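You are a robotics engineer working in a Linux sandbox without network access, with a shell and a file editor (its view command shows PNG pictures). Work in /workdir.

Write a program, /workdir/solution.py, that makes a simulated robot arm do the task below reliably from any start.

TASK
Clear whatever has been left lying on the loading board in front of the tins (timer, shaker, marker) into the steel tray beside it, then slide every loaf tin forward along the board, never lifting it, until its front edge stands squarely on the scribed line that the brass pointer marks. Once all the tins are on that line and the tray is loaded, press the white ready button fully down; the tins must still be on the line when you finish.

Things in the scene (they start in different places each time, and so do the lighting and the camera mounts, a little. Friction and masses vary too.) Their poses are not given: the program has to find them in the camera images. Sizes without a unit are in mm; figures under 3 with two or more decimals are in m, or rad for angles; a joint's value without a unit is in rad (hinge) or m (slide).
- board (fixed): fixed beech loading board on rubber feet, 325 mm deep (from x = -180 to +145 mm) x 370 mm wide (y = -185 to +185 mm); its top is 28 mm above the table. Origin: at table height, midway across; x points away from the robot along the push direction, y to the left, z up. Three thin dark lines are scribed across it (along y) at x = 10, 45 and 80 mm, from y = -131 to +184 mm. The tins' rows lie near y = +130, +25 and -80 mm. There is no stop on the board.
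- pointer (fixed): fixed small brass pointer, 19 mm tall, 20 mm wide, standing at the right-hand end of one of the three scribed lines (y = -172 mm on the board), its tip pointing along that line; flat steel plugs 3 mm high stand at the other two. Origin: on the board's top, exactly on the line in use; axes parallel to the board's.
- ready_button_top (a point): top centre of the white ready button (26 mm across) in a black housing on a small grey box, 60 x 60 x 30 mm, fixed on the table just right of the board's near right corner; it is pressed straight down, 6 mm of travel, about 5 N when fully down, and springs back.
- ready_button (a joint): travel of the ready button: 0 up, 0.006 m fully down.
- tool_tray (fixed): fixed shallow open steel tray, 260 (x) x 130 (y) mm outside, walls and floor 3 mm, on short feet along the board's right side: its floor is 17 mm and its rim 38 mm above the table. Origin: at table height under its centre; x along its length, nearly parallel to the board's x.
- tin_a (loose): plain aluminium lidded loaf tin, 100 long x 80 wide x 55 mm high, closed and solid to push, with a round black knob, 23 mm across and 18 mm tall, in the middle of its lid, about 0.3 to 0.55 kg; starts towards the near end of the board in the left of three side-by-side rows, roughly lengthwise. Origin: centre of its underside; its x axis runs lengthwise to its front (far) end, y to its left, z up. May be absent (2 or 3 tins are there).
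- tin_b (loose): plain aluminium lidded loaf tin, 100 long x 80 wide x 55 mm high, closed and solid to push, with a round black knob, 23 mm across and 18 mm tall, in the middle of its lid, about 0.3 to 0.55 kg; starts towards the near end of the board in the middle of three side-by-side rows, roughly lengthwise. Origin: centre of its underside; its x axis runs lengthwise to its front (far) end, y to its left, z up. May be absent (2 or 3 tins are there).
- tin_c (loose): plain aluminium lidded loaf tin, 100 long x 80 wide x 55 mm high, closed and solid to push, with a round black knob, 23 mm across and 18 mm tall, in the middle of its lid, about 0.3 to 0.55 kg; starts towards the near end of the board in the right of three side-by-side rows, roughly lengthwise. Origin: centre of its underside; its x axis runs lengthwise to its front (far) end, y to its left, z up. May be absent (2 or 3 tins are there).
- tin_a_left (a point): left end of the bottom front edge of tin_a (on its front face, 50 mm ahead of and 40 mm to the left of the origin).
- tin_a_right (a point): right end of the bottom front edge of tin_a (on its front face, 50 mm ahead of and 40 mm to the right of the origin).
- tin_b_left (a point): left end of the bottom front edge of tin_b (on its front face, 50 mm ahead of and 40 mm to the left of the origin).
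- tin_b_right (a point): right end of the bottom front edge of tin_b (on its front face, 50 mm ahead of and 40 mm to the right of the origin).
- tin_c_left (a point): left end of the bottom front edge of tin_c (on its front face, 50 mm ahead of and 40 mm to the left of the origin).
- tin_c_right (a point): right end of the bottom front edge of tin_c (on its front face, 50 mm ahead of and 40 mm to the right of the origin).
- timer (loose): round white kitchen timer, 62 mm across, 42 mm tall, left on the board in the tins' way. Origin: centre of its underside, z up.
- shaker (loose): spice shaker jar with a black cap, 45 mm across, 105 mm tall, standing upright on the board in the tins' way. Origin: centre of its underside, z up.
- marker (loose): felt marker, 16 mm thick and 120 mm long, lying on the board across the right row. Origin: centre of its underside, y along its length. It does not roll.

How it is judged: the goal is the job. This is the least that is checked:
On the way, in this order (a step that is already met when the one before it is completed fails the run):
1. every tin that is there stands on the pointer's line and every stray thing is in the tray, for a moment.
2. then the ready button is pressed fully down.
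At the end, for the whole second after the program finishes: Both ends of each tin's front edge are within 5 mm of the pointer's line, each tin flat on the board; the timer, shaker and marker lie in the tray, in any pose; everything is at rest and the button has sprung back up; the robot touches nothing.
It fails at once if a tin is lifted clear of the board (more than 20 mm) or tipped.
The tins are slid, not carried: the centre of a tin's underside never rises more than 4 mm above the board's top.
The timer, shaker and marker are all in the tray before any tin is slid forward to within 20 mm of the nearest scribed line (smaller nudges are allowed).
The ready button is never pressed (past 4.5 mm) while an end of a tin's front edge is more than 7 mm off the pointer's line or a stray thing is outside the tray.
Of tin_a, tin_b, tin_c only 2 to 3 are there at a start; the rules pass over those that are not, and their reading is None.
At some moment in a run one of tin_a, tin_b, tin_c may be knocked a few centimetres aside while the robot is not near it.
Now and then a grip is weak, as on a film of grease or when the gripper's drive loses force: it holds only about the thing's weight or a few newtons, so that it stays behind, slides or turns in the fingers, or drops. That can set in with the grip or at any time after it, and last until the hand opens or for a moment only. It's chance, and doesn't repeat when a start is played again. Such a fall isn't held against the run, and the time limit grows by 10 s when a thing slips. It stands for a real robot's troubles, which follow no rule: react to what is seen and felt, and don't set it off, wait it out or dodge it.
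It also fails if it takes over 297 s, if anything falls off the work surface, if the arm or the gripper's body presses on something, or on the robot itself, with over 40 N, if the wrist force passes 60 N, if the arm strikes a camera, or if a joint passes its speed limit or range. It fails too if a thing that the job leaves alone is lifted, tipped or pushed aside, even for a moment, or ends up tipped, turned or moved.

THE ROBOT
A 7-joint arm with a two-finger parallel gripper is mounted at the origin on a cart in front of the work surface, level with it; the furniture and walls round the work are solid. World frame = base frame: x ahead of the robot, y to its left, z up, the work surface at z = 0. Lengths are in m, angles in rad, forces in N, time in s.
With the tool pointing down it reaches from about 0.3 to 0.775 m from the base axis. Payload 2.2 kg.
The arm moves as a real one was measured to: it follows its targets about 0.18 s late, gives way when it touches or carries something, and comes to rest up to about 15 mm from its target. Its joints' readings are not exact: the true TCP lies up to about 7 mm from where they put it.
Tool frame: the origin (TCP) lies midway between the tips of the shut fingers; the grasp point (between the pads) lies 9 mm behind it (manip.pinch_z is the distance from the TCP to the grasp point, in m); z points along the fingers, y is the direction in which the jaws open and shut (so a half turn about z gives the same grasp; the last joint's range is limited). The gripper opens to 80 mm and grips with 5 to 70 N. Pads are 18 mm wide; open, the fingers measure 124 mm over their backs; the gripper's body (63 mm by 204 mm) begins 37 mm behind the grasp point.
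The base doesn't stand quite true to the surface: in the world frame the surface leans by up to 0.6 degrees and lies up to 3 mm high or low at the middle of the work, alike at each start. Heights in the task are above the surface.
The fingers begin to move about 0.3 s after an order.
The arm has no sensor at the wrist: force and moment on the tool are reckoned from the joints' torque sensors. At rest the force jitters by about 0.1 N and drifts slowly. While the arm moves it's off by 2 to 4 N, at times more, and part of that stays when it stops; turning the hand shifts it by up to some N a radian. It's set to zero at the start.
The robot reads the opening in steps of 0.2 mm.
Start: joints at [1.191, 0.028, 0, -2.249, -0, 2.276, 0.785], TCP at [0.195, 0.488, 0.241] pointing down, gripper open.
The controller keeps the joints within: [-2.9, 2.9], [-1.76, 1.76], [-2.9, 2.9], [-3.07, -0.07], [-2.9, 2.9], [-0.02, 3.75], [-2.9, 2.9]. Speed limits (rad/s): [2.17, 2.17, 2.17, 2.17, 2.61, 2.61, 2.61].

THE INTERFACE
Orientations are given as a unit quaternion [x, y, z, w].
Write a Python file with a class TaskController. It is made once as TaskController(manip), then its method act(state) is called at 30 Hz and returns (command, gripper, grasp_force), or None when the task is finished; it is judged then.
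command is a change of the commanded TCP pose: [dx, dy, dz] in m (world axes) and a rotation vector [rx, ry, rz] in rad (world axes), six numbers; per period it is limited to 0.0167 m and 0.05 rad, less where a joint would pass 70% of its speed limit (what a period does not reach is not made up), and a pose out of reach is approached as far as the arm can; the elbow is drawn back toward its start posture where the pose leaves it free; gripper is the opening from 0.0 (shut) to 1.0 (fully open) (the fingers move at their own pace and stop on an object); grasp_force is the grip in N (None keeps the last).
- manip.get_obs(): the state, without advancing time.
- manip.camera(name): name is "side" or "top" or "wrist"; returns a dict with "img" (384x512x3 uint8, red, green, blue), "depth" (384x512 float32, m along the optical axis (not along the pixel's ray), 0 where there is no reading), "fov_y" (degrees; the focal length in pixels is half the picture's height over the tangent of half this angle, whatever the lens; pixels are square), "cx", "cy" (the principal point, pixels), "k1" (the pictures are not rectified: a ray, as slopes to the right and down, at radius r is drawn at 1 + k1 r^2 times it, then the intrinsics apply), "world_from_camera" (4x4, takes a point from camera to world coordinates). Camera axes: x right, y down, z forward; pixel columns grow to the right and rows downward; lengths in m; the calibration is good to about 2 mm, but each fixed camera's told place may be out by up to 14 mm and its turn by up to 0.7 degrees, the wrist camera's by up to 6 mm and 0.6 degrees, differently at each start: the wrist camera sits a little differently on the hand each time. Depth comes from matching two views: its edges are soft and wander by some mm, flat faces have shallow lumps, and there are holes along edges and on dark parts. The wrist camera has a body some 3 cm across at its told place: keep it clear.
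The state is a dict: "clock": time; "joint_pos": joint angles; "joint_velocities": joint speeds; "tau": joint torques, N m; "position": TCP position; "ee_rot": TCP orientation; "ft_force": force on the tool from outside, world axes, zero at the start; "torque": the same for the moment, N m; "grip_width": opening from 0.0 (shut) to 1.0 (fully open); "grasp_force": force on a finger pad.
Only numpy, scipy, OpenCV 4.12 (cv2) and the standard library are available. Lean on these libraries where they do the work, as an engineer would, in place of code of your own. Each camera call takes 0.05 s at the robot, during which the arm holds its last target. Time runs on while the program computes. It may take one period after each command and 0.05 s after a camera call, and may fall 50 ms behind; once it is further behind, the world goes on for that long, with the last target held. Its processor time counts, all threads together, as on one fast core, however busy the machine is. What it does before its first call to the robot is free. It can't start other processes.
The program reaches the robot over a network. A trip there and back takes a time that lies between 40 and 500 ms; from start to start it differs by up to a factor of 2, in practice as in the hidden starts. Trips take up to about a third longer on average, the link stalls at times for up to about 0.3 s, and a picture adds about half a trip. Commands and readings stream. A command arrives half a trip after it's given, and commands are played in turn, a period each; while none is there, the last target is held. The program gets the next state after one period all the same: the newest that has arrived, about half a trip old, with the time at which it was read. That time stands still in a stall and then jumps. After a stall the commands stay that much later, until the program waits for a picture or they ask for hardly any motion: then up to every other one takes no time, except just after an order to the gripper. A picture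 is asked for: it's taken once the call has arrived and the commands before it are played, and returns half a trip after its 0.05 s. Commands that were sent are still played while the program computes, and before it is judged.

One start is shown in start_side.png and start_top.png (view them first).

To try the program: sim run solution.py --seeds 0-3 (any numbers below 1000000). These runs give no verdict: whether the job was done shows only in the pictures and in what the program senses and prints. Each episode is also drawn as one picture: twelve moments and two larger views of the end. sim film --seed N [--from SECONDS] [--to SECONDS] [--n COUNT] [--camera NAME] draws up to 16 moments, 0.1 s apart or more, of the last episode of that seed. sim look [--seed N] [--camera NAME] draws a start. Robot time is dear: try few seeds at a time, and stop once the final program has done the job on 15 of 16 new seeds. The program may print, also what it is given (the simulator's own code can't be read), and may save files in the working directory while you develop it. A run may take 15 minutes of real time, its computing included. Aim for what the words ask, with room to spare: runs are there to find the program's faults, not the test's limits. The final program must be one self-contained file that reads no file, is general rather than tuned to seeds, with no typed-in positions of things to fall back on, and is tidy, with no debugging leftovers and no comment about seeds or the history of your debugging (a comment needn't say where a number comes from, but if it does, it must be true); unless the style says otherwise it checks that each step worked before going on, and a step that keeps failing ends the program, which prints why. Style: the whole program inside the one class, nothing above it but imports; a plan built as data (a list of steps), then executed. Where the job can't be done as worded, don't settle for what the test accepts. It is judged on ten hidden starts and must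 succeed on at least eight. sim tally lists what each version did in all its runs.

View /workdir/start_side.png

View /workdir/start_top.png

```bash
cd /workdir; ls -la; sim --help; sim run --help; sim look --help; sim film --help; nproc; python3 -c "import numpy,scipy,cv2;print(numpy.__version__,scipy.__version__,cv2.__version__)"; python3 -c "import matplotlib"
```

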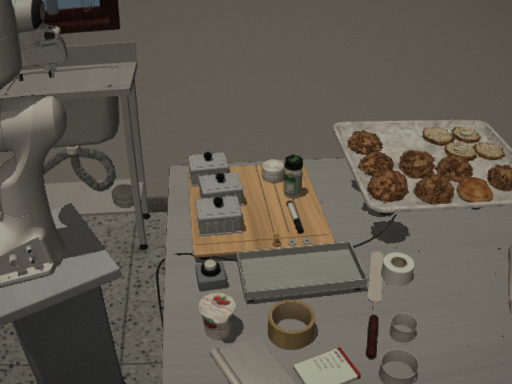

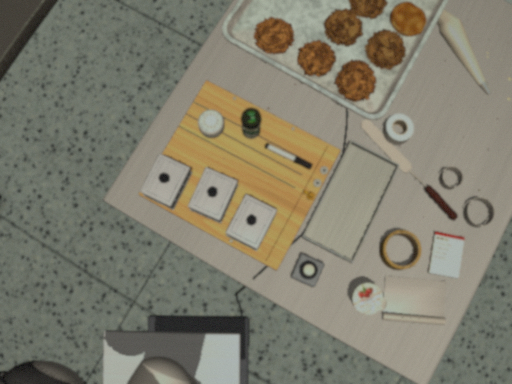

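```text
total 580
drwxr-xr-x  3 agent agent   4096 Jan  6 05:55 .
drwxr-xr-x 23 root  root    4096 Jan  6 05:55 ..
drwxr-xr-x  2 agent agent   4096 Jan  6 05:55 pics
-rw-r--r--  1 agent agent 279797 Jan  1  1970 start_side.png
-rw-r--r--  1 agent agent 297710 Jan  1  1970 start_top.png
usage: sim [-h] {run,look,film,tally} ...

positional arguments:
  {run,look,film,tally}

options:
  -h, --help            show this help message and exit
usage: sim run [-h] [--seeds SEEDS] [--film] program

positional arguments:
  program

options:
  -h, --help     show this help message and exit
  --seeds SEEDS
  --film
usage: sim look [-h] [--seed SEED] [--camera CAMERA]

options:
  -h, --help       show this help message and exit
  --seed SEED
  --camera CAMERA
usage: sim film [-h] [--seed SEED] [--from START] [--to STOP] [--n N]
                [--camera CAMERA]

options:
  -h, --help       show this help message and exit
  --seed SEED
  --from START
  --to STOP
  --n N
  --camera CAMERA
4
2.3.5 1.16.1 4.12.0
Traceback (most recent call last):
  File "<string>", line 1, in <module>
    import matplotlib
ModuleNotFoundError: No module named 'matplotlib'
```

```bash
cd /workdir; for s in 1 2 3 4; do sim look --seed $s; done; sim look --seed 1 --camera wrist; ls -la pics; sim tally
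```

```text
picture: /workdir/pics/look_1.png
picture: /workdir/pics/look_2.png
picture: /workdir/pics/look_3.png
picture: /workdir/pics/look_4.png
picture: /workdir/pics/look_5.png
total 1340
drwxr-xr-x 2 agent agent   4096 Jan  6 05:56 .
drwxr-xr-x 3 agent agent   4096 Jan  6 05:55 ..
-rw-r--r-- 1 agent agent 282290 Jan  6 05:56 look_1.png
-rw-r--r-- 1 agent agent 283848 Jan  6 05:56 look_2.png
-rw-r--r-- 1 agent agent 281625 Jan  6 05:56 look_3.png
-rw-r--r-- 1 agent agent 276233 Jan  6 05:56 look_4.png
-rw-r--r-- 1 agent agent 229923 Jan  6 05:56 look_5.png
no runs yet
```

```bash
cd /workdir; python3 -c "
import cv2,numpy as np
a=[cv2.imread(f'pics/look_{i}.png') for i in range(1,6)]
print([x.shape for x in a])
cv2.imwrite('m.png',np.vstack([np.hstack(a[:3]),np.hstack(a[3:]+[a[0]*0])]))"
mkdir -p d
cat > cap.py <<'E'
import numpy as np,pickle,os,time
class TaskController:
    def __init__(s,m): s.m=m; s.n=0
    def act(s,st):
        d={c:s.m.camera(c) for c in ('top','side','wrist')}
        d['st']=st
        k=len(os.listdir('d'))
        pickle.dump(d,open(f'd/cap{k}.pkl','wb'))
        print(k,st,s.m.pinch_z,[x for x in dir(s.m) if x[0]!='_'])
        for c in ('top','side','wrist'): print(c,{k:v for k,v in d[c].items() if k not in('img','depth')})
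        return None
E
sim run cap.py --seeds 0-5; ls d
```

View /workdir/m.png

```text
[(384, 512, 3), (384, 512, 3), (384, 512, 3), (384, 512, 3), (384, 512, 3)]
seed 0: ran (2.18 s)
  peaks (forces smoothed over 0.04 s; joint_speed as a share of its limit): {'wrist_N': 0.04, 'joint_speed': 0.0}
  printed:
    3 {'clock': 0.0, 'joint_pos': array([ 1.19089516e+00,  2.66758083e-02,  1.09383135e-04, -2.24793144e+00,
           -1.06626800e-07,  2.27616360e+00,  7.85409416e-01]), 'joint_velocities': array([-1.84870749e-03, -2.11579193e-04, -1.37303086e-03,  5.38662427e-05,
            1.06123239e-03,  1.88618114e-03,  1.21792182e-04]), 'tau': array([ -0.29327441, -28.79954101,  -0.22838293,  20.74253442,
             0.47964221,   2.22180031,   0.22045992]), 'position': array([0.19477343, 0.48794509, 0.24202373]), 'ee_rot': array([ 8.27870088e-01,  5.60919346e-01,  6.43426830e-04, -4.37675358e-04]), 'ft_force': array([0., 0., 0.]), 'torque': array([-0.00156379, -0.00101152, -0.00235219]), 'grasp_force': 0.0, 'grip_width': 1.0002484472049689} 0.0088 ['MotionError', 'camera', 'get_obs', 'pinch_z']
    top {'fov_y': 36.82405383784206, 'cx': 254.0207045633684, 'cy': 186.65890421707022, 'k1': -0.2075994665157932, 'world_from_camera': array([[-0.00308723, -0.98348141,  0.18098282,  0.26899983],
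           [-0.99999095,  0.00250629, -0.00343853, -0.1768901 ],
           [ 0.00292814, -0.18099179, -0.98348025,  1.356136  ],
           [ 0.        ,  0.        ,  0.        ,  1.        ]])}
    side {'fov_y': 37.92687413261483, 'cx': 256.77670155769044, 'cy': 192.88326955213898, 'k1': -0.26241672010111283, 'world_from_camera': array([[ 0.79615198, -0.36704947,  0.4810579 , -0.14931399],
           [-0.60415772, -0.43792078,  0.66574683, -1.07953925],
           [-0.03369677, -0.82067051, -0.57040726,  0.80381901],
           [ 0.        ,  0.        ,  0.        ,  1.        ]])}
    wrist {'fov_y': 50.76834761708674, 'cx': 258.2832283000661, 'cy': 185.81693104552954, 'k1': -0.10848857977253082, 'world_from_camera': array([[ 9.28573983e-01, -3.53440388e-01, -1.13270695e-01,
             2.41189674e-01],
           [-3.71146962e-01, -8.83828494e-01, -2.84775572e-01,
             5.39395782e-01],
           [ 5.39321010e-04,  3.06475261e-01, -9.51878471e-01,
             3.33798349e-01],
           [ 0.00000000e+00,  0.00000000e+00,  0.00000000e+00,
             1.00000000e+00]])}
seed 1: ran (1.84 s)
  peaks (forces smoothed over 0.04 s; joint_speed as a share of its limit): {'wrist_N': 0.04, 'joint_speed': 0.0}
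  printed:
    2 {'clock': 0.0, 'joint_pos': array([ 1.19090110e+00,  2.66812460e-02,  1.01108325e-04, -2.24793734e+00,
            1.56951752e-06,  2.27617929e+00,  7.85397688e-01]), 'joint_velocities': array([-0.00157616,  0.00048059,  0.00218284,  0.00166623,  0.00129519,
            0.00047146,  0.00065576]), 'tau': array([ -0.2902936 , -28.77736097,  -0.21772017,  20.76893728,
             0.49939992,   2.230319  ,   0.22011264]), 'position': array([0.19477462, 0.48794521, 0.24201969]), 'ee_rot': array([ 8.27867757e-01,  5.60922782e-01,  6.44934320e-04, -4.39328444e-04]), 'ft_force': array([0., 0., 0.]), 'torque': array([ 0.00232116, -0.00531071,  0.00157123]), 'grasp_force': 0.0, 'grip_width': 1.0002484472049689} 0.0088 ['MotionError', 'camera', 'get_obs', 'pinch_z']
    top {'fov_y': 36.82405383784206, 'cx': 254.0207045633684, 'cy': 186.65890421707022, 'k1': -0.2075994665157932, 'world_from_camera': array([[-1.87727979e-02, -9.87334623e-01,  1.57537058e-01,
             2.58771440e-01],
           [-9.99823684e-01,  1.86056409e-02, -2.53587667e-03,
            -1.84573077e-01],
           [-4.27319103e-04, -1.57556888e-01, -9.87509820e-01,
             1.34541322e+00],
           [ 0.00000000e+00,  0.00000000e+00,  0.00000000e+00,
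             1.00000000e+00]])}
    side {'fov_y': 37.92687413261483, 'cx': 256.77670155769044, 'cy': 192.88326955213898, 'k1': -0.26241672010111283, 'world_from_camera': array([[ 0.80182544, -0.36923921,  0.46982802, -0.13126197],
           [-0.59730236, -0.47223512,  0.64824678, -1.07535189],
           [-0.01748884, -0.80041014, -0.59919758,  0.82779459],
           [ 0.        ,  0.        ,  0.        ,  1.        ]])}
    wrist {'fov_y': 50.76834761708674, 'cx': 258.2832283000661, 'cy': 185.81693104552954, 'k1': -0.10848857977253082, 'world_from_camera': array([[ 9.28574093e-01, -3.53440164e-01, -1.13270493e-01,
             2.41186503e-01],
           [-3.71146687e-01, -8.83828670e-01, -2.84775384e-01,
             5.39397662e-01],
           [ 5.39349001e-04,  3.06475012e-01, -9.51878551e-01,
             3.33801146e-01],
           [ 0.00000000e+00,  0.00000000e+00,  0.00000000e+00,
             1.00000000e+00]])}
seed 2: ran (2.18 s)
  peaks (forces smoothed over 0.04 s; joint_speed as a share of its limit): {'wrist_N': 0.04, 'joint_speed': 0.0}
  printed:
    0 {'clock': 0.0, 'joint_pos': array([ 1.19090908e+00,  2.66814491e-02,  1.04924520e-04, -2.24793199e+00,
           -4.88600154e-06,  2.27618405e+00,  7.85401643e-01]), 'joint_velocities': array([ 1.17690820e-03,  1.22421370e-03,  1.28745590e-03, -1.30489165e-03,
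            1.06510808e-03, -4.79526294e-04,  7.96309523e-05]), 'tau': array([ -0.29367455, -28.79771973,  -0.25087   ,  20.74229249,
             0.48571867,   2.22330564,   0.19646869]), 'position': array([0.1947707 , 0.48795021, 0.24202233]), 'ee_rot': array([ 8.27864380e-01,  5.60927759e-01,  6.50383778e-04, -4.40119273e-04]), 'ft_force': array([0., 0., 0.]), 'torque': array([ 0.00058458,  0.00304978, -0.00166102]), 'grasp_force': 0.0, 'grip_width': 1.0002484472049689} 0.0088 ['MotionError', 'camera', 'get_obs', 'pinch_z']
    top {'fov_y': 36.82405383784206, 'cx': 254.0207045633684, 'cy': 186.65890421707022, 'k1': -0.2075994665157932, 'world_from_camera': array([[-0.03030706, -0.9831703 ,  0.18016007,  0.25244414],
           [-0.99949997,  0.03143542,  0.00341067, -0.19588046],
           [-0.00901668, -0.17996661, -0.98363139,  1.38329986],
           [ 0.        ,  0.        ,  0.        ,  1.        ]])}
    side {'fov_y': 37.92687413261483, 'cx': 256.77670155769044, 'cy': 192.88326955213898, 'k1': -0.26241672010111283, 'world_from_camera': array([[ 0.80833033, -0.34428362,  0.47756766, -0.12400589],
           [-0.58830492, -0.44157242,  0.67742979, -1.07548017],
           [-0.02234727, -0.82854245, -0.55948012,  0.82422226],
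           [ 0.        ,  0.        ,  0.        ,  1.        ]])}
    wrist {'fov_y': 50.76834761708674, 'cx': 258.2832283000661, 'cy': 185.81693104552954, 'k1': -0.10848857977253082, 'world_from_camera': array([[ 9.28574132e-01, -3.53440097e-01, -1.13270383e-01,
             2.41185812e-01],
           [-3.71146590e-01, -8.83828683e-01, -2.84775471e-01,
             5.39392430e-01],
           [ 5.39457129e-04,  3.06475052e-01, -9.51878538e-01,
             3.33807124e-01],
           [ 0.00000000e+00,  0.00000000e+00,  0.00000000e+00,
             1.00000000e+00]])}
seed 3: ran (1.97 s)
  peaks (forces smoothed over 0.04 s; joint_speed as a share of its limit): {'wrist_N': 0.04, 'joint_speed': 0.0}
  printed:
    1 {'clock': 0.0, 'joint_pos': array([ 1.19090333e+00,  2.66803815e-02,  9.89981636e-05, -2.24793267e+00,
            9.55539557e-06,  2.27617616e+00,  7.85403514e-01]), 'joint_velocities': array([ 0.00020404,  0.00159205, -0.00019728, -0.00087094,  0.00016214,
           -0.00207728, -0.00016342]), 'tau': array([ -0.27115602, -28.78824809,  -0.23929004,  20.7220365 ,
             0.48514203,   2.23617949,   0.22474171]), 'position': array([0.19477423, 0.48794675, 0.2420219 ]), 'ee_rot': array([ 8.27870807e-01,  5.60918280e-01,  6.44242751e-04, -4.42503259e-04]), 'ft_force': array([0., 0., 0.]), 'torque': array([-0.00154483, -0.0021476 , -0.00328405]), 'grasp_force': 0.0, 'grip_width': 1.0002484472049689} 0.0088 ['MotionError', 'camera', 'get_obs', 'pinch_z']
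    top {'fov_y': 36.82405383784206, 'cx': 254.0207045633684, 'cy': 186.65890421707022, 'k1': -0.2075994665157932, 'world_from_camera': array([[-1.20045749e-02, -9.86338066e-01,  1.64295800e-01,
             2.66693474e-01],
           [-9.99927654e-01,  1.17166289e-02, -2.72161165e-03,
            -1.95816323e-01],
           [ 7.59436259e-04, -1.64316585e-01, -9.86407362e-01,
             1.37638271e+00],
           [ 0.00000000e+00,  0.00000000e+00,  0.00000000e+00,
             1.00000000e+00]])}
    side {'fov_y': 37.92687413261483, 'cx': 256.77670155769044, 'cy': 192.88326955213898, 'k1': -0.26241672010111283, 'world_from_camera': array([[ 0.81447053, -0.31961996,  0.48423222, -0.14968648],
           [-0.57972165, -0.48235417,  0.65670181, -1.07436675],
           [ 0.02367642, -0.81558417, -0.57815387,  0.82257757],
           [ 0.        ,  0.        ,  0.        ,  1.        ]])}
    wrist {'fov_y': 50.76834761708674, 'cx': 258.2832283000661, 'cy': 185.81693104552954, 'k1': -0.10848857977253082, 'world_from_camera': array([[ 9.28574152e-01, -3.53439983e-01, -1.13270574e-01,
             2.41188920e-01],
           [-3.71146540e-01, -8.83828648e-01, -2.84775644e-01,
             5.39395214e-01],
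           [ 5.39320981e-04,  3.06475283e-01, -9.51878464e-01,
             3.33799775e-01],
           [ 0.00000000e+00,  0.00000000e+00,  0.00000000e+00,
             1.00000000e+00]])}
seed 4: ran (1.93 s)
  peaks (forces smoothed over 0.04 s; joint_speed as a share of its limit): {'wrist_N': 0.04, 'joint_speed': 0.0}
  printed:
    4 {'clock': 0.0, 'joint_pos': array([ 1.19090250e+00,  2.66814959e-02,  1.03248998e-04, -2.24792791e+00,
            2.80724558e-06,  2.27617576e+00,  7.85390638e-01]), 'joint_velocities': array([-0.00052379, -0.00026734, -0.00068512,  0.00049343,  0.00087696,
           -0.0013166 , -0.00016825]), 'tau': array([ -0.28571485, -28.81567015,  -0.24739535,  20.74636005,
             0.47505205,   2.25250522,   0.19109558]), 'position': array([0.19477388, 0.48794876, 0.24202335]), 'ee_rot': array([ 8.27865010e-01,  5.60926832e-01,  6.46995620e-04, -4.41327463e-04]), 'ft_force': array([0., 0., 0.]), 'torque': array([ 0.00609986, -0.00438117,  0.00655055]), 'grasp_force': 0.0, 'grip_width': 1.0002484472049689} 0.0088 ['MotionError', 'camera', 'get_obs', 'pinch_z']
    top {'fov_y': 36.82405383784206, 'cx': 254.0207045633684, 'cy': 186.65890421707022, 'k1': -0.2075994665157932, 'world_from_camera': array([[-0.03767311, -0.9824302 ,  0.18278853,  0.26253124],
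           [-0.99928471,  0.03643586, -0.01012358, -0.18753571],
           [ 0.00328565, -0.18303917, -0.98310013,  1.33847893],
           [ 0.        ,  0.        ,  0.        ,  1.        ]])}
    side {'fov_y': 37.92687413261483, 'cx': 256.77670155769044, 'cy': 192.88326955213898, 'k1': -0.26241672010111283, 'world_from_camera': array([[ 0.80542712, -0.33886227,  0.48627104, -0.14260584],
           [-0.59267637, -0.46694864,  0.65627257, -1.07683494],
           [ 0.00467759, -0.81678108, -0.57692876,  0.82869787],
           [ 0.        ,  0.        ,  0.        ,  1.        ]])}
    wrist {'fov_y': 50.76834761708674, 'cx': 258.2832283000661, 'cy': 185.81693104552954, 'k1': -0.10848857977253082, 'world_from_camera': array([[ 9.28574152e-01, -3.53439983e-01, -1.13270574e-01,
             2.41185185e-01],
           [-3.71146540e-01, -8.83828648e-01, -2.84775644e-01,
             5.39399892e-01],
           [ 5.39320981e-04,  3.06475283e-01, -9.51878464e-01,
             3.33800869e-01],
           [ 0.00000000e+00,  0.00000000e+00,  0.00000000e+00,
             1.00000000e+00]])}
seed 5: ran (2.0 s)
  peaks (forces smoothed over 0.04 s; joint_speed as a share of its limit): {'wrist_N': 0.04, 'joint_speed': 0.0}
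  printed:
    5 {'clock': 0.0, 'joint_pos': array([ 1.19090378e+00,  2.66752043e-02,  1.01706156e-04, -2.24794171e+00,
            3.93441068e-06,  2.27616830e+00,  7.85388841e-01]), 'joint_velocities': array([-8.99082353e-04, -1.09180628e-03,  7.37285468e-04,  2.48120433e-05,
            9.83673889e-04, -3.29392138e-03, -1.24885144e-03]), 'tau': array([ -0.27646361, -28.82105731,  -0.22706699,  20.71182715,
             0.47104961,   2.21779726,   0.22951126]), 'position': array([0.19477144, 0.48794258, 0.24202   ]), 'ee_rot': array([ 8.27864789e-01,  5.60927169e-01,  6.40570261e-04, -4.37466404e-04]), 'ft_force': array([0., 0., 0.]), 'torque': array([-0.00051551,  0.00137985,  0.00221192]), 'grasp_force': 0.0, 'grip_width': 1.0002484472049689} 0.0088 ['MotionError', 'camera', 'get_obs', 'pinch_z']
    top {'fov_y': 36.82405383784206, 'cx': 254.0207045633684, 'cy': 186.65890421707022, 'k1': -0.2075994665157932, 'world_from_camera': array([[-0.04328186, -0.98086484,  0.18981791,  0.23979631],
           [-0.99906137,  0.04282558, -0.00650695, -0.18876374],
           [-0.00174662, -0.18992138, -0.98179775,  1.37107363],
           [ 0.        ,  0.        ,  0.        ,  1.        ]])}
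    side {'fov_y': 37.92687413261483, 'cx': 256.77670155769044, 'cy': 192.88326955213898, 'k1': -0.26241672010111283, 'world_from_camera': array([[ 0.82181575, -0.34134187,  0.45618483, -0.12480684],
           [-0.56913351, -0.45448057,  0.68522584, -1.08634113],
           [-0.02656913, -0.82275946, -0.56776839,  0.81805975],
           [ 0.        ,  0.        ,  0.        ,  1.        ]])}
    wrist {'fov_y': 50.76834761708674, 'cx': 258.2832283000661, 'cy': 185.81693104552954, 'k1': -0.10848857977253082, 'world_from_camera': array([[ 9.28573990e-01, -3.53440359e-01, -1.13270724e-01,
             2.41188054e-01],
           [-3.71146943e-01, -8.83828547e-01, -2.84775432e-01,
             5.39391141e-01],
           [ 5.39231007e-04,  3.06475142e-01, -9.51878509e-01,
             3.33805117e-01],
           [ 0.00000000e+00,  0.00000000e+00,  0.00000000e+00,
             1.00000000e+00]])}
6 run
cap0.pkl
cap1.pkl
cap2.pkl
cap3.pkl
cap4.pkl
cap5.pkl
```

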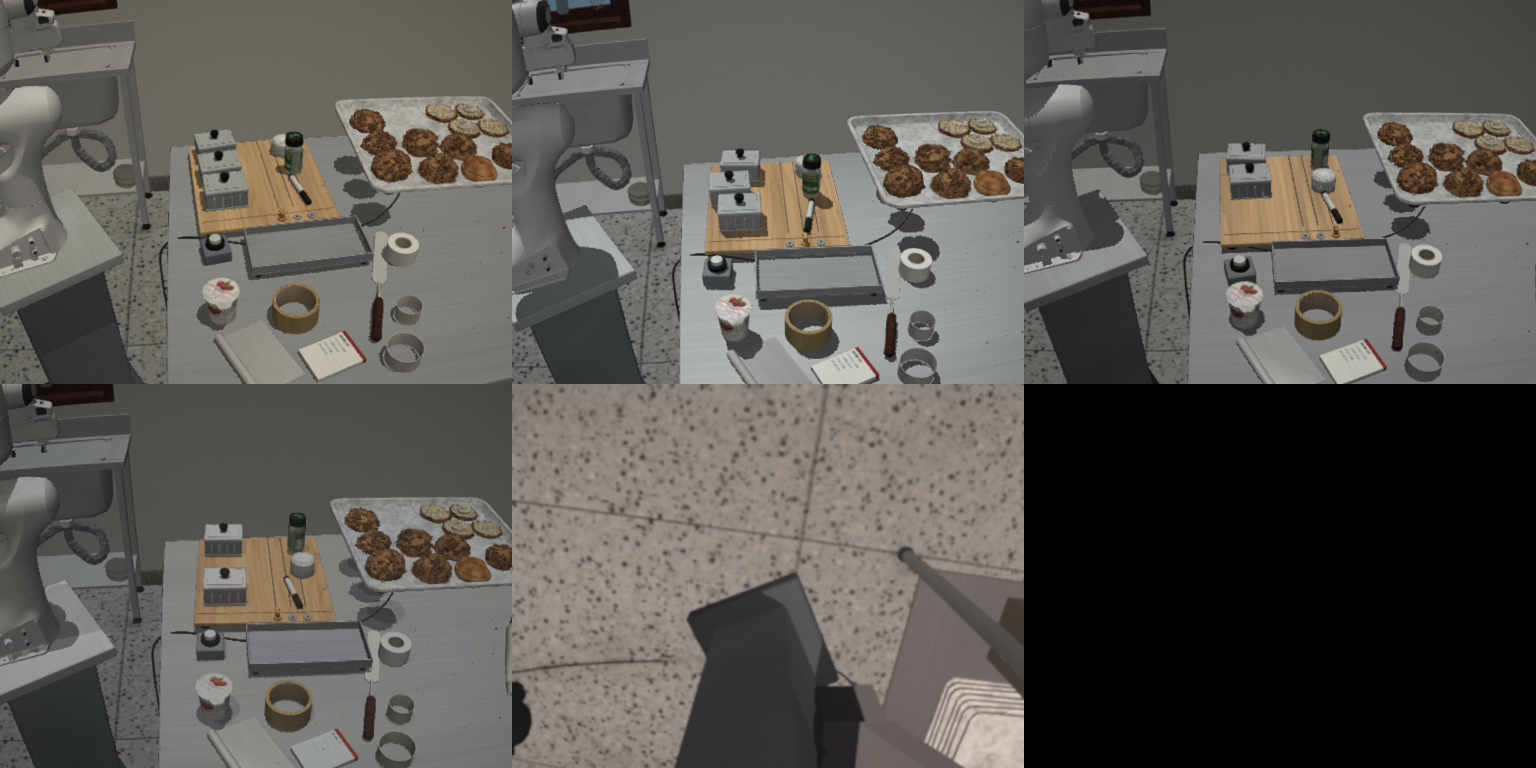

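```bash
cd /workdir; cat > u.py <<'E'
import numpy as np,cv2,pickle
def rays(c):
    f=192/np.tan(np.radians(c['fov_y'])/2)
    u,v=np.meshgrid(np.arange(512),np.arange(384))
    xd=(u-c['cx'])/f; yd=(v-c['cy'])/f; x,y=xd,yd
    for _ in range(15):
        s=1+c['k1']*(x*x+y*y); x,y=xd/s,yd/s
    return np.dstack([x,y,np.ones_like(x)])
def cloud(c):
    T=c['world_from_camera']; P=rays(c)*c['depth'][...,None]
    P=P@T[:3,:3].T+T[:3,3]; P[c['depth']==0]=np.nan; return P
def proj(c,P):
    T=c['world_from_camera']; f=192/np.tan(np.radians(c['fov_y'])/2)
    p=(P-T[:3,3])@T[:3,:3]; x=p[...,0]/p[...,2]; y=p[...,1]/p[...,2]; s=1+c['k1']*(x*x+y*y)
    return x*s*f+c['cx'],y*s*f+c['cy']
def ortho(c,z,x0=.2,x1=.9,y0=-.65,y1=.15,res=.001):
    X,Y=np.meshgrid(np.arange(x1,x0,-res),np.arange(y1,y0,-res),indexing='ij')
    u,v=proj(c,np.dstack([X,Y,X*0+z]))
    return cv2.remap(c['img'],u.astype('f4'),v.astype('f4'),cv2.INTER_CUBIC)[...,::-1].copy()
def hcol(z,lo=-.01,hi=.14):
    o=cv2.applyColorMap(np.clip((np.nan_to_num(z)-lo)/(hi-lo)*255,0,255).astype('u1'),cv2.COLORMAP_TURBO); o[np.isnan(z)]=0; return o
E
python3 -c "
from u import *
D=[pickle.load(open(f'd/cap{k}.pkl','rb')) for k in range(6)]
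o=[ortho(d['top'],.028,res=.0013) for d in D]
cv2.imwrite('m.png',np.vstack([np.hstack(o[:3]),np.hstack(o[3:])]))
o=[hcol(cloud(d['top'])[...,2]) for d in D]
cv2.imwrite('m2.png',np.vstack([np.hstack(o[:3]),np.hstack(o[3:])]))
"
```

View /workdir/m.png

View /workdir/m2.png

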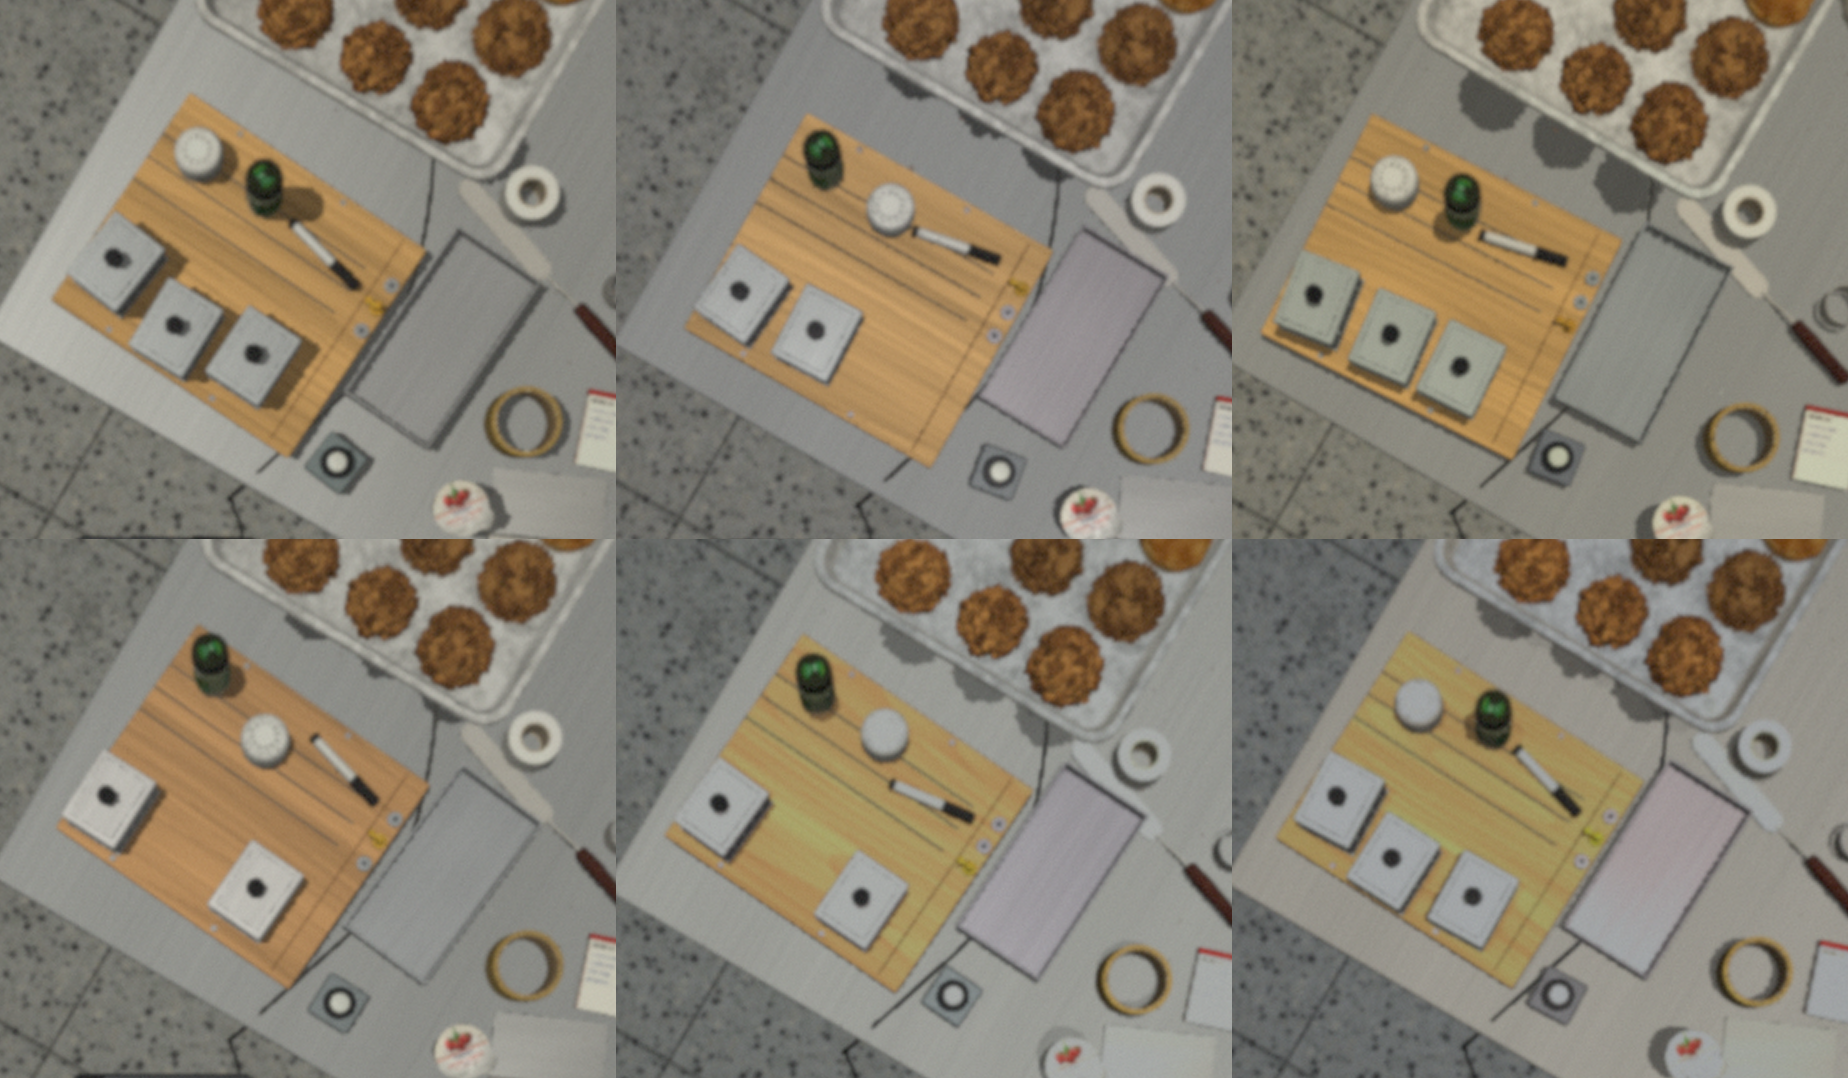

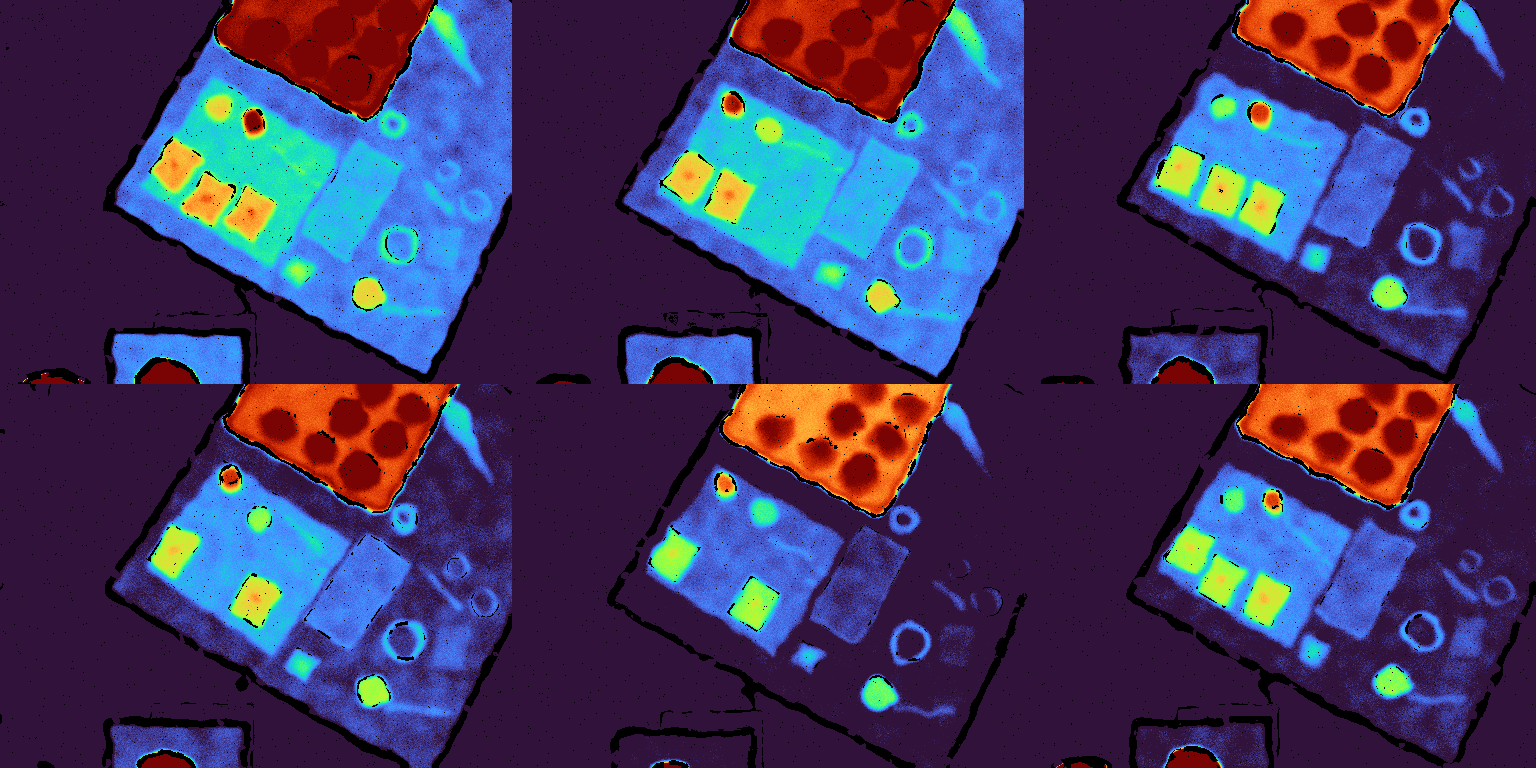

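```bash
cd /workdir; cat > exp1.py <<'E'
import numpy as np,pickle,os,cv2
from scipy.spatial.transform import Rotation as R
exec(open('u.py').read())
def board(c):
    P=cloud(c); hsv=cv2.cvtColor(c['img'],cv2.COLOR_RGB2HSV)
    m=((hsv[...,1]>80)&(hsv[...,0]>5)&(hsv[...,0]<40)&(np.abs(P[...,2]-.028)<.04)).astype('u1')
    n,l,s,_=cv2.connectedComponentsWithStats(m); m=l==1+np.argmax(s[1:,4])
    (x,y),(w,h),a=cv2.minAreaRect(P[m][:,:2].astype('f4'))
    a=np.radians(a)+(0 if w<h else np.pi/2)
    if np.cos(a)<0:a-=np.pi
    return np.array([x+.0175*np.cos(a),y+.0175*np.sin(a)]),a,(w,h)
class TaskController:
    def __init__(s,m): s.m=m; s.g=None; s.log=[]; s.pics=[]; s.grip=1.
    def act(s,st):
        s.st=st
        if s.g is None: s.p=st['position'].copy(); s.r=R.from_quat(st['ee_rot']); s.g=s.run()
        try: c=next(s.g)
        except StopIteration:
            pickle.dump((s.log,s.pics),open(f'd/e1_{len(os.listdir("d"))}.pkl','wb')); return None
        s.log.append(dict(st,cp=s.p.copy(),cr=s.r.as_quat()))
        return c,s.grip,20.
    def move(s,p,yaw,v=.25):
        r=R.from_euler('z',yaw)*R.from_euler('x',np.pi); d=p-s.p; w=(r*s.r.inv()).as_rotvec()
        n=int(30*max(np.linalg.norm(d)/v*1.57,np.linalg.norm(w)/1.0*1.57,.4))
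        for k in np.diff((1-np.cos(np.linspace(0,np.pi,n+1)))/2):
            s.p=s.p+d*k; s.r=R.from_rotvec(w*k)*s.r
            yield np.r_[d*k,w*k]
    def wait(s,t):
        for _ in range(int(t*30)): yield np.zeros(6)
    def snap(s,n):
        c=s.m.camera('wrist'); c['st']=s.m.get_obs(); c['n']=n; s.pics.append(c)
        print(n,round(s.st['clock'],2),np.round((s.st['position']-s.p)*1e3,1),np.round(np.degrees((R.from_quat(s.st['ee_rot'])*s.r.inv()).as_rotvec()),2),s.st['ft_force'].round(1),s.st['joint_pos'].round(2))
    def run(s):
        c=s.m.camera('top'); s.pics.append(c); o,a,wh=board(c); print(o,a,wh)
        B=lambda x,y,z: np.array([o[0]+x*np.cos(a)-y*np.sin(a),o[1]+x*np.sin(a)+y*np.cos(a),z])
        yield from s.move(np.array([.45,.25,.33]),.4)
        for n,p,y in [('hi',B(0,0,.36),a),('hi2',B(0,-.2,.33),a),('mid',B(.06,.05,.22),a),('mid90',B(.06,-.05,.22),a+1.57),('tins',B(-.12,0,.2),a),('btn',B(-.15,-.24,.15),a)]:
            yield from s.move(p,y); yield from s.wait(1.5); s.snap(n)
        s.grip=0.; yield from s.wait(1.5); s.snap('shut')
        s.grip=.4; yield from s.wait(1.); s.snap('half')
        for d in ([.002,0,0],[.002,0,0],[.002,0,0],[0,0,.003],[0,0,-.003],[0,.003,0]):
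            yield from s.move(s.p+d,a); yield from s.wait(.8); print(d,np.round((s.st['position']-s.p)*1e3,1))
        yield from s.move(B(-.15,0,.15),a,.1); yield from s.wait(1)
        yield from s.move(B(-.02,0,.15),a,.04); yield from s.wait(1); s.snap('end')
E
sim run exp1.py --seeds 0-1; ls d
```

```text
seed 0: ran (48.78 s)
  peaks (forces smoothed over 0.04 s; joint_speed as a share of its limit): {'wrist_N': 0.96, 'joint_speed': 0.43}
  printed:
    [ 0.57254101 -0.17602324] -0.6052367803921874 (0.3770565986633301, 0.3317381739616394)
    hi 6.7 [-3.2  0.4 -1.7] [-0.48 -0.32  0.89] [ 5.5 -9.5 -1.4] [-0.07  0.12 -0.23 -1.82  0.02  1.95  1.06]
    hi2 9.8 [ 7.6 -1.3 -0.3] [ 0.69  0.56 -1.51] [  3.9 -12.9  -0.5] [-0.46  0.09 -0.18 -1.92  0.02  2.    0.77]
    mid 13.37 [-5.4  2.8  1.1] [ 0.83 -0.07  0.55] [  4.9 -10.   -0.5] [-0.28  0.45  0.03 -1.7   0.    2.15  1.12]
    mid90 17.61 [ 7.1 -1.5 -1.2] [-0.04  0.57 -1.39] [ 0.5 -0.9 -2.4] [-0.48  0.42  0.1  -1.76 -0.05  2.17 -0.52]
    tins 21.87 [ 5.7 -6.1 -2.4] [-0.51  1.18  1.  ] [  5.2 -10.2  -0.2] [-0.23  0.02  0.   -2.38 -0.02  2.39  1.16]
    btn 25.13 [ 5.1 -1.1  0.6] [ 0.32  0.72 -1.4 ] [  5.4 -11.2  -0.7] [-0.57 -0.04 -0.17 -2.62 -0.02  2.57  0.69]
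    shut 27.16 [ 4.8 -1.3  0.7] [ 0.2   0.82 -1.29] [  4.9 -11.9  -0.3] [-0.64 -0.04 -0.1  -2.62 -0.02  2.57  0.69]
    half 28.42 [ 4.7 -1.4  0.7] [ 0.16  0.86 -1.24] [  4.7 -11.5  -0.2] [-0.66 -0.04 -0.07 -2.62 -0.02  2.57  0.69]
    [0.002, 0, 0] [ 3.6 -0.8  0.8]
    [0.002, 0, 0] [ 2.4 -0.1  0.8]
    [0.002, 0, 0] [1.3 0.6 0.9]
    [0, 0, 0.003] [ 1.3  0.6 -2.1]
    [0, 0, -0.003] [1.3 0.6 0.9]
    [0, 0.003, 0] [ 2.5 -1.1  0.9]
    end 47.1 [-3.5  4.5  1.5] [-0.57 -0.35 -1.23] [  4.  -11.1  -1.2] [-0.29  0.31  0.01 -2.13 -0.01  2.45  1.14]
seed 1: ran (47.06 s)
  peaks (forces smoothed over 0.04 s; joint_speed as a share of its limit): {'wrist_N': 1.0, 'joint_speed': 0.42}
  printed:
    [ 0.54933083 -0.12889099] -0.4680230644431713 (0.37671875953674316, 0.3325011134147644)
    hi 6.32 [-3.9 -1.3 -1.4] [-1.07 -0.29  1.05] [-8.9  3.4  1.9] [ 0.    0.01 -0.23 -1.96 -0.02  1.97  1.01]
    hi2 9.32 [0.8 0.3 4.8] [-0.54  0.96 -1.24] [-8.5  2.8  1.1] [-0.4   0.01 -0.18 -2.01 -0.02  2.01  0.7 ]
    mid 12.75 [-6.4  0.4  1.1] [0.17 0.3  0.71] [-8.   1.6  0.4] [-0.22  0.34  0.04 -1.86 -0.02  2.2   1.07]
    mid90 16.88 [ 7.5 -0.7 -1.4] [ 0.2   0.54 -1.5 ] [-2.   1.   0.1] [-0.41  0.33  0.08 -1.89 -0.03  2.21 -0.6 ]
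    tins 21.02 [ 6.2 -4.8 -2.4] [-0.64  1.23  1.09] [-6.7 -0.2 -0.2] [-0.21 -0.08  0.04 -2.5  -0.02  2.41  1.08]
    btn 24.33 [3.1 0.7 3.8] [ 0.08  0.5  -1.29] [-6.6  3.7  0.3] [-0.57 -0.09 -0.16 -2.67 -0.04  2.57  0.58]
    shut 26.03 [2.6 0.  4.1] [-0.18  0.69 -1.11] [-5.6  4.2  0.2] [-0.63 -0.09 -0.1  -2.67 -0.04  2.57  0.58]
    half 27.23 [ 2.4 -0.2  4.1] [-0.28  0.77 -1.04] [-5.6  3.4 -0.6] [-0.65 -0.09 -0.08 -2.67 -0.04  2.57  0.58]
    [0.002, 0, 0] [1.  0.5 3.8]
    [0.002, 0, 0] [-0.2  1.1  3.5]
    [0.002, 0, 0] [-1.4  1.7  3.2]
    [0, 0, 0.003] [-1.5  1.7  0.2]
    [0, 0, -0.003] [-1.4  1.7  3.2]
    [0, 0.003, 0] [-0.2  0.1  3.2]
    end 45.51 [-3.7  4.   1.4] [ 0.3  -0.61 -1.68] [-7.3  1.7 -1.7] [-0.24  0.22  0.02 -2.26  0.01  2.49  1.06]
seed 0 drawn, picture: /workdir/pics/film_8_0.png
seed 1 drawn, picture: /workdir/pics/film_8_1.png
2 run
cap0.pkl
cap1.pkl
cap2.pkl
cap3.pkl
cap4.pkl
cap5.pkl
e1_6.pkl
e1_7.pkl
```

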